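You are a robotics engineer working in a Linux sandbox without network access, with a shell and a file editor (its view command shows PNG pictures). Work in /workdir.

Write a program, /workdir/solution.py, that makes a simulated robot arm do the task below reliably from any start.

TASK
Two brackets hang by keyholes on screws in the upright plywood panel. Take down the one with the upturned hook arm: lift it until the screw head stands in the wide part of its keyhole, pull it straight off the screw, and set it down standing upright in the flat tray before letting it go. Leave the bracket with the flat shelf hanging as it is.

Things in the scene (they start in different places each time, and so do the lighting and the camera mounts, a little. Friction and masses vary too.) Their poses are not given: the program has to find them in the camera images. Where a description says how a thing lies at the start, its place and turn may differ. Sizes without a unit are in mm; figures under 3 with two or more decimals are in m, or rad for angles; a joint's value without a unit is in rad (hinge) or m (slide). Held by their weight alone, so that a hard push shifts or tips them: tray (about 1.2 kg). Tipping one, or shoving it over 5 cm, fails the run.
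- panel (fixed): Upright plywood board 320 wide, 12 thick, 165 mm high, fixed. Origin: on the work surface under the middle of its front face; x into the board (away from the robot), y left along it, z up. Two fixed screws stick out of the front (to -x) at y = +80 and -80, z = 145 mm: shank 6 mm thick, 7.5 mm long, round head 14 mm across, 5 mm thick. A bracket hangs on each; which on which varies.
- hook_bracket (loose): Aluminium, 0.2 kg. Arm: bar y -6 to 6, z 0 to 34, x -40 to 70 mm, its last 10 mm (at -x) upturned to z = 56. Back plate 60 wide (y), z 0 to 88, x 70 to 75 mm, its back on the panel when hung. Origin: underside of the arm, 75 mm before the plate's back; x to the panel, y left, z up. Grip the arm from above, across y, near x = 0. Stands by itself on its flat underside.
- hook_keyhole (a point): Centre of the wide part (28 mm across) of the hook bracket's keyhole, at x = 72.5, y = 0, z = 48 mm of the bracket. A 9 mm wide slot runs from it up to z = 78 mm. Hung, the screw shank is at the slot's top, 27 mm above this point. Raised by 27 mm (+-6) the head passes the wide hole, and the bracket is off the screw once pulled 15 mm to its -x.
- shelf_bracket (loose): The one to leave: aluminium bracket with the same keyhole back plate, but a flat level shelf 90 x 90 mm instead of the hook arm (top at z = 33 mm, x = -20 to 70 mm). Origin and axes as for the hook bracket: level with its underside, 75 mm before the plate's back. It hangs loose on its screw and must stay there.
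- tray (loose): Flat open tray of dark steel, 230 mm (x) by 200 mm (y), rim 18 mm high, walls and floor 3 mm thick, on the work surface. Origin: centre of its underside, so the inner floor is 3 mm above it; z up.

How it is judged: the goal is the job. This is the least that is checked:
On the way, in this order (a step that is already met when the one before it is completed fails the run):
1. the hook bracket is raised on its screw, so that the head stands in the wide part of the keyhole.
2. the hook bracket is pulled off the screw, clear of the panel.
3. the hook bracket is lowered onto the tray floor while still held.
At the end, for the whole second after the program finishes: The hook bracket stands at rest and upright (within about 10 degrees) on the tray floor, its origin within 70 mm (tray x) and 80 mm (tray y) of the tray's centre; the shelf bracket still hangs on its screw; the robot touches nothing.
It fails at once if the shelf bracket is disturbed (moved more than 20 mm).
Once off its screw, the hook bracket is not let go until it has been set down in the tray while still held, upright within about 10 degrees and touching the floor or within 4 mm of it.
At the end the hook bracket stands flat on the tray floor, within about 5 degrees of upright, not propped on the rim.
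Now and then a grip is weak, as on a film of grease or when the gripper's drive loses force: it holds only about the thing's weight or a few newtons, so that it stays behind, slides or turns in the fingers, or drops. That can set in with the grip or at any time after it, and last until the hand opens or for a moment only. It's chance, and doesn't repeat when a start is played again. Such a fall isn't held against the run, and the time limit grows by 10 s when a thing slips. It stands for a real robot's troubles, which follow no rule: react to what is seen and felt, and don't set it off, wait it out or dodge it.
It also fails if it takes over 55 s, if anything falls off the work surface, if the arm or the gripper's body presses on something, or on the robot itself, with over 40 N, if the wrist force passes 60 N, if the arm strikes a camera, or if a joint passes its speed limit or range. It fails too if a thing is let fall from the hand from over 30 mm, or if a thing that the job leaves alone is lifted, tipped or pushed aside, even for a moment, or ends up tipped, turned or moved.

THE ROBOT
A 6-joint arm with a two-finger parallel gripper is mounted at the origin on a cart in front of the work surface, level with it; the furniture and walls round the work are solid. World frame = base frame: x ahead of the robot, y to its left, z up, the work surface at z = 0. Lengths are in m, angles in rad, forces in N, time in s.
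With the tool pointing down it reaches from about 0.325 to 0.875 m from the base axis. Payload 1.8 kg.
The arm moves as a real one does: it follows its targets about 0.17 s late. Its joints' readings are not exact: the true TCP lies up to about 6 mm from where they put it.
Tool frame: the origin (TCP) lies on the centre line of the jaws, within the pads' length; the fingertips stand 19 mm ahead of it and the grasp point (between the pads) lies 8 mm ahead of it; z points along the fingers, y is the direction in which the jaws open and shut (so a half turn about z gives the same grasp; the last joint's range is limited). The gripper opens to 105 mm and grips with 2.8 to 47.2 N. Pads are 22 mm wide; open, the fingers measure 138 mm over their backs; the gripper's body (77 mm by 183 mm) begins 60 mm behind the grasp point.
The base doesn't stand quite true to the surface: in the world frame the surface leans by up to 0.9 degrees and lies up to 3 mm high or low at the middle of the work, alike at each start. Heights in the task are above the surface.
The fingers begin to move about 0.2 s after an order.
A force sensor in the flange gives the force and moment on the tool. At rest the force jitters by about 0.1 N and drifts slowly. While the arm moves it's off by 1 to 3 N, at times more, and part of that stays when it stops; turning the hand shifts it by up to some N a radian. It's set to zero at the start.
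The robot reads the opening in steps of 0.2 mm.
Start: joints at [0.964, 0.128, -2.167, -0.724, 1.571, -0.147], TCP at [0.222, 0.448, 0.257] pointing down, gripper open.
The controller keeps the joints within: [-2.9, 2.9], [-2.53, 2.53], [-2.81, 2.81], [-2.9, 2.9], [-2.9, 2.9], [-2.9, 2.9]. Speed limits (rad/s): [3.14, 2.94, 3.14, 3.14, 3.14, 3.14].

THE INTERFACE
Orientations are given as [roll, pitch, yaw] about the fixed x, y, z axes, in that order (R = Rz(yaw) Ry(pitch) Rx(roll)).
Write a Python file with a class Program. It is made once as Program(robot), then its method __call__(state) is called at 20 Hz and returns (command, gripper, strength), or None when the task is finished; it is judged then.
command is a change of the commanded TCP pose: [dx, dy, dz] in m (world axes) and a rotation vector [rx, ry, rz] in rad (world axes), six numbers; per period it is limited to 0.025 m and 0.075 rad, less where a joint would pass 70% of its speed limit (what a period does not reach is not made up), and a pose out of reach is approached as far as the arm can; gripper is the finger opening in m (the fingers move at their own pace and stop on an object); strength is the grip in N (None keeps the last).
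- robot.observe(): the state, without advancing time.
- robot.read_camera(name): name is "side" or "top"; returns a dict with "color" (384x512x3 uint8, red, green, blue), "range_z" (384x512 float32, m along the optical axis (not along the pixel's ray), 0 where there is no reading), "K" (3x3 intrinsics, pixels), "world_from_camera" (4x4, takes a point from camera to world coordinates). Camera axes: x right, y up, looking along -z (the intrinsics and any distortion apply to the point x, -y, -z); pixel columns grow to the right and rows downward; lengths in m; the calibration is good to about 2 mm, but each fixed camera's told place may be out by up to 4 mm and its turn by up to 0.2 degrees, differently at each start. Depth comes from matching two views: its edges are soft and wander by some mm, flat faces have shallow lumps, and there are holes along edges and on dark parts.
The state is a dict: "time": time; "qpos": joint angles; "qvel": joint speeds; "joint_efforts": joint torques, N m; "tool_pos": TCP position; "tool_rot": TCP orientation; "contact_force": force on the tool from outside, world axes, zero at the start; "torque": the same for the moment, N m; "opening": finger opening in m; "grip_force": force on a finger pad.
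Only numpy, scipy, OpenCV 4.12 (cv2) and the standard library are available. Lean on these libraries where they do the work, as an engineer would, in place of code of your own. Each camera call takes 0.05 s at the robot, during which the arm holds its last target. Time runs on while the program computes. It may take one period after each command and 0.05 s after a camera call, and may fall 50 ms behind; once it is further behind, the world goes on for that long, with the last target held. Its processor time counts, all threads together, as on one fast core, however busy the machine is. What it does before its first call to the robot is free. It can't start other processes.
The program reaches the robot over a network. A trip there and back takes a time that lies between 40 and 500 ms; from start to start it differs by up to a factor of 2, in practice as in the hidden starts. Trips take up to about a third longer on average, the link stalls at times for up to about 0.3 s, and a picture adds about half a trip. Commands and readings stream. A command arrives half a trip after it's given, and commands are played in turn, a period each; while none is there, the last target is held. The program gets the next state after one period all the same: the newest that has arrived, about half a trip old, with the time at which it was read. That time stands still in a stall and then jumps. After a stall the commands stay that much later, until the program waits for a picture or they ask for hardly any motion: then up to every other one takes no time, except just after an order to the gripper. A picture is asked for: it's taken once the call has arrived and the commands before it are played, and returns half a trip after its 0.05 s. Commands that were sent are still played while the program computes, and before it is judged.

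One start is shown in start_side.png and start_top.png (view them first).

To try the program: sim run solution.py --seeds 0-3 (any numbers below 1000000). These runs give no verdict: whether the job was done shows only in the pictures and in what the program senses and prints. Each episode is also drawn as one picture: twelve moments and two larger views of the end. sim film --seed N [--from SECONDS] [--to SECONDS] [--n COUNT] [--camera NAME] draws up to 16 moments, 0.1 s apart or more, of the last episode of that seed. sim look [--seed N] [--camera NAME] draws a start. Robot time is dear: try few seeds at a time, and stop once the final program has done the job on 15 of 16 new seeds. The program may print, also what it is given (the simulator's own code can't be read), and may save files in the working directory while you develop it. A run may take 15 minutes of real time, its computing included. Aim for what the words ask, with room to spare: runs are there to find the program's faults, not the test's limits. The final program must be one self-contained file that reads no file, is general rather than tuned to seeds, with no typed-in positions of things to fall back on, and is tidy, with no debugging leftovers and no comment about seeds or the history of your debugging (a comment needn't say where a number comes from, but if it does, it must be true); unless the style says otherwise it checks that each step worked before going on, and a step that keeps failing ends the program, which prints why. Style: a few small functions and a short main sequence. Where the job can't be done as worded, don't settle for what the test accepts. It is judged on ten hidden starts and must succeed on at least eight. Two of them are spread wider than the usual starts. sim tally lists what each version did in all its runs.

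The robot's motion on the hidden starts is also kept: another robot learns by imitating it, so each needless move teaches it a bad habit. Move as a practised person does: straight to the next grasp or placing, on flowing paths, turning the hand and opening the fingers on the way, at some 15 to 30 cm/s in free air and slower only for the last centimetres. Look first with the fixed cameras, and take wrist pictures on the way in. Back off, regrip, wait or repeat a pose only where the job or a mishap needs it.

View /workdir/start_side.png

View /workdir/start_top.png

```bash
cd /workdir; ls -la; sim --help; sim run --help; sim film --help; sim look --help; nproc; python3 -c "import matplotlib; print('mpl')"
```

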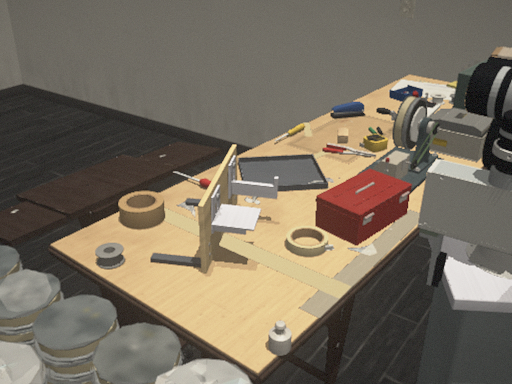

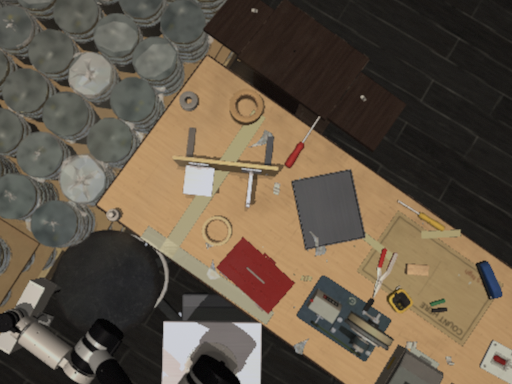

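```text
total 600
drwxr-xr-x  3 agent agent   4096 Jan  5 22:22 .
drwxr-xr-x 23 root  root    4096 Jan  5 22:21 ..
drwxr-xr-x  2 agent agent   4096 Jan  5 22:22 pics
-rw-r--r--  1 agent agent 325909 Jan  1  1970 start_side.png
-rw-r--r--  1 agent agent 272876 Jan  1  1970 start_top.png
usage: sim [-h] {run,look,film,tally} ...

positional arguments:
  {run,look,film,tally}

options:
  -h, --help            show this help message and exit
usage: sim run [-h] [--seeds SEEDS] [--film] program

positional arguments:
  program

options:
  -h, --help     show this help message and exit
  --seeds SEEDS
  --film
usage: sim film [-h] [--seed SEED] [--from START] [--to STOP] [--n N]
                [--camera CAMERA]

options:
  -h, --help       show this help message and exit
  --seed SEED
  --from START
  --to STOP
  --n N
  --camera CAMERA
usage: sim look [-h] [--seed SEED] [--camera CAMERA]

options:
  -h, --help       show this help message and exit
  --seed SEED
  --camera CAMERA
4
Traceback (most recent call last):
  File "<string>", line 1, in <module>
    import matplotlib; print('mpl')
    ^^^^^^^^^^^^^^^^^
ModuleNotFoundError: No module named 'matplotlib'
```

```bash
cd /workdir; mkdir -p data; cat > grab.py <<'E'
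import numpy as np, pickle, time, os
class Program:
    def __init__(s, robot):
        s.r=robot
    def __call__(s, st):
        d={'st':st,'f':[]}
        for i in range(3):
            d['f'].append({n:s.r.read_camera(n) for n in('top','side')})
            print(s.r.observe()['time'])
        T=d['f'][0]['top']['world_from_camera']
        tag='%08d'%(abs(hash(T.tobytes()))%10**8)
        pickle.dump(d,open('data/%s.pkl'%tag,'wb'))
        print(tag,st)
        for n in('top','side'):
            print(d['f'][0][n].keys(),d['f'][0][n]['K'],d['f'][0][n]['world_from_camera'])
        return None
E
time sim run grab.py --seeds 0-7 > grab.log; head -70 grab.log; grep -E '^(seed|[0-9]{8} )' grab.log | cut -c1-60; ls data pics
```

```text
seed 0: ran (2.23 s)
  peaks (forces smoothed over 0.04 s; joint_speed as a share of its limit): {'wrist_N': 0.01, 'joint_speed': 0.0}
  printed:
    0.2667
    0.5833
    0.9
    10292152 {'time': 0.0, 'qpos': array([ 0.96429228,  0.12879871, -2.16786379, -0.72373637,  1.57080885,
           -0.14673871]), 'qvel': array([ 0.0016513 , -0.00114812, -0.00335649, -0.0028676 , -0.00291377,
            0.00048666]), 'joint_efforts': array([ -0.15432242, -16.60427943,  19.22349699,  -3.33477592,
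            -0.02517519,   0.01966471]), 'tool_pos': array([0.22157461, 0.4476473 , 0.25659834]), 'tool_rot': array([-3.14126886e+00,  2.10508292e-03,  1.11103131e+00]), 'contact_force': array([0., 0., 0.]), 'torque': array([-6.93017145e-05, -9.75097264e-04,  5.89846476e-04]), 'grip_force': 0.0, 'opening': 0.105324}
    dict_keys(['color', 'range_z', 'K', 'world_from_camera']) [[526.21382808   0.         253.93388263]
     [  0.         526.21382808 196.97052593]
     [  0.           0.           1.        ]] [[ 0.00406326  0.99787515 -0.06502833  0.46311019]
     [-0.99991839  0.00326673 -0.01235072 -0.11515321]
     [-0.01211204  0.06507321  0.99780698  1.71888826]
     [ 0.          0.          0.          1.        ]]
    dict_keys(['color', 'range_z', 'K', 'world_from_camera']) [[551.0825823    0.         259.87345919]
     [  0.         551.0825823  193.09610469]
     [  0.           0.           1.        ]] [[-0.99670382  0.03137961 -0.07481188  0.45133287]
     [-0.08082605 -0.46337841  0.88246677  1.0514138 ]
     [-0.00697475  0.88560475  0.46438733  0.71748849]
     [ 0.          0.          0.          1.        ]]
seed 1: ran (2.14 s)
  peaks (forces smoothed over 0.04 s; joint_speed as a share of its limit): {'wrist_N': 0.01, 'joint_speed': 0.0}
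  printed:
    0.25
    0.5333
    0.8167
    26662770 {'time': 0.0, 'qpos': array([ 0.96431023,  0.12881516, -2.16788882, -0.72375424,  1.57081392,
           -0.14669123]), 'qvel': array([-0.0008747 ,  0.00063253, -0.00281774, -0.00149936,  0.00411528,
            0.00367388]), 'joint_efforts': array([ -0.14361396, -16.66903345,  19.24793742,  -3.32744245,
             0.02939275,   0.04589751]), 'tool_pos': array([0.22156171, 0.44764603, 0.25658274]), 'tool_rot': array([-3.14126049e+00,  2.12771956e-03,  1.11100179e+00]), 'contact_force': array([0., 0., 0.]), 'torque': array([0.01130193, 0.00753419, 0.00425869]), 'grip_force': 0.0, 'opening': 0.105324}
    dict_keys(['color', 'range_z', 'K', 'world_from_camera']) [[526.21382808   0.         253.93388263]
     [  0.         526.21382808 196.97052593]
     [  0.           0.           1.        ]] [[-0.01938485  0.99880296 -0.04490965  0.46533714]
     [-0.99977599 -0.01974632 -0.00761923 -0.12655837]
     [-0.00849691  0.04475189  0.998962    1.71582054]
     [ 0.          0.          0.          1.        ]]
    dict_keys(['color', 'range_z', 'K', 'world_from_camera']) [[551.0825823    0.         259.87345919]
     [  0.         551.0825823  193.09610469]
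     [  0.           0.           1.        ]] [[-0.99784586  0.03051578 -0.05807254  0.46903502]
     [-0.06559113 -0.48026199  0.87466921  1.05630262]
     [-0.00119882  0.87659409  0.48122901  0.74038412]
     [ 0.          0.          0.          1.        ]]
seed 2: ran (2.28 s)
  peaks (forces smoothed over 0.04 s; joint_speed as a share of its limit): {'wrist_N': 0.01, 'joint_speed': 0.0}
  printed:
    0.3667
    0.6667
    0.95
    23686293 {'time': 0.0, 'qpos': array([ 0.96433439,  0.12881578, -2.16787728, -0.72373805,  1.57079439,
           -0.14667683]), 'qvel': array([-1.33021172e-03, -1.64809044e-03,  2.62438206e-03, -2.94022947e-05,
            2.34533005e-03, -2.19926028e-03]), 'joint_efforts': array([ -0.15414503, -16.71256181,  19.2215672 ,  -3.33576035,
            -0.02069443,  -0.03565861]), 'tool_pos': array([0.22155493, 0.44765044, 0.25658427]), 'tool_rot': array([-3.14127907e+00,  2.13578517e-03,  1.11101155e+00]), 'contact_force': array([0., 0., 0.]), 'torque': array([-0.0001735 ,  0.00164192,  0.00123816]), 'grip_force': 0.0, 'opening': 0.105324}
    dict_keys(['color', 'range_z', 'K', 'world_from_camera']) [[526.21382808   0.         253.93388263]
     [  0.         526.21382808 196.97052593]
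     [  0.           0.           1.        ]] [[-0.0291694   0.99762649 -0.06237416  0.4500599 ]
     [-0.99941989 -0.03020547 -0.01573246 -0.13348754]
     [-0.01757916  0.06187907  0.99792883  1.74248138]
     [ 0.          0.          0.          1.        ]]
    dict_keys(['color', 'range_z', 'K', 'world_from_camera']) [[551.0825823    0.         259.87345919]
     [  0.         551.0825823  193.09610469]
     [  0.           0.           1.        ]] [[-0.99683295  0.02457524 -0.07563157  0.47351999]
     [-0.07815086 -0.47870805  0.87448902  1.05009005]
     [-0.01471466  0.87763014  0.47911253  0.73499828]
     [ 0.          0.          0.          1.        ]]
seed 3: ran (2.21 s)
  peaks (forces smoothed over 0.04 s; joint_speed as a share of its limit): {'wrist_N': 0.01, 'joint_speed': 0.0}
  printed:
    0.2667
seed 0: ran (2.23 s)
seed 1: ran (2.14 s)
seed 2: ran (2.28 s)
seed 3: ran (2.21 s)
seed 4: ran (2.08 s)
seed 5: ran (2.32 s)
seed 6: ran (2.56 s)
seed 7: ran (2.03 s)
data:
10292152.pkl
14278827.pkl
23686293.pkl
26424178.pkl
26662770.pkl
49767826.pkl
94558139.pkl
94739675.pkl

pics:

real	0m39.102s
user	0m0.051s
sys	0m0.008s
```

```bash
cd /workdir; cat > ren.py <<'E'
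import re,os,sys
s=None
for l in open(sys.argv[1]):
    m=re.match(r'seed (\d+)',l)
    if m: s=m[1]
    m=re.match(r'\s+(\d{8}) \{',l)
    if m: os.rename('data/%s.pkl'%m[1],'data/s%s.pkl'%s)
E
python3 ren.py grab.log; tail -5 grab.log; ls . pics; cat > v.py <<'E'
import pickle,cv2,numpy as np
for n in('top','side'):
    ims=[pickle.load(open(f'data/s{i}.pkl','rb'))['f'][0][n]['color'][...,::-1] for i in range(8)]
    cv2.imwrite(f'all_{n}.png',np.vstack([np.hstack(ims[:3]),np.hstack(ims[3:6]),np.hstack(ims[6:]+ims[:1])]))
E
python3 v.py
```

View /workdir/all_top.png

View /workdir/all_side.png

```text
     [  0.           0.           1.        ]] [[-0.99448935  0.06983669 -0.07819053  0.45356769]
     [-0.10167302 -0.46060852  0.88176096  1.03138023]
     [ 0.02556404  0.88485176  0.46517077  0.71023612]
     [ 0.          0.          0.          1.        ]]
8 run
.:
data
grab.log
grab.py
pics
ren.py
start_side.png
start_top.png

pics:
```

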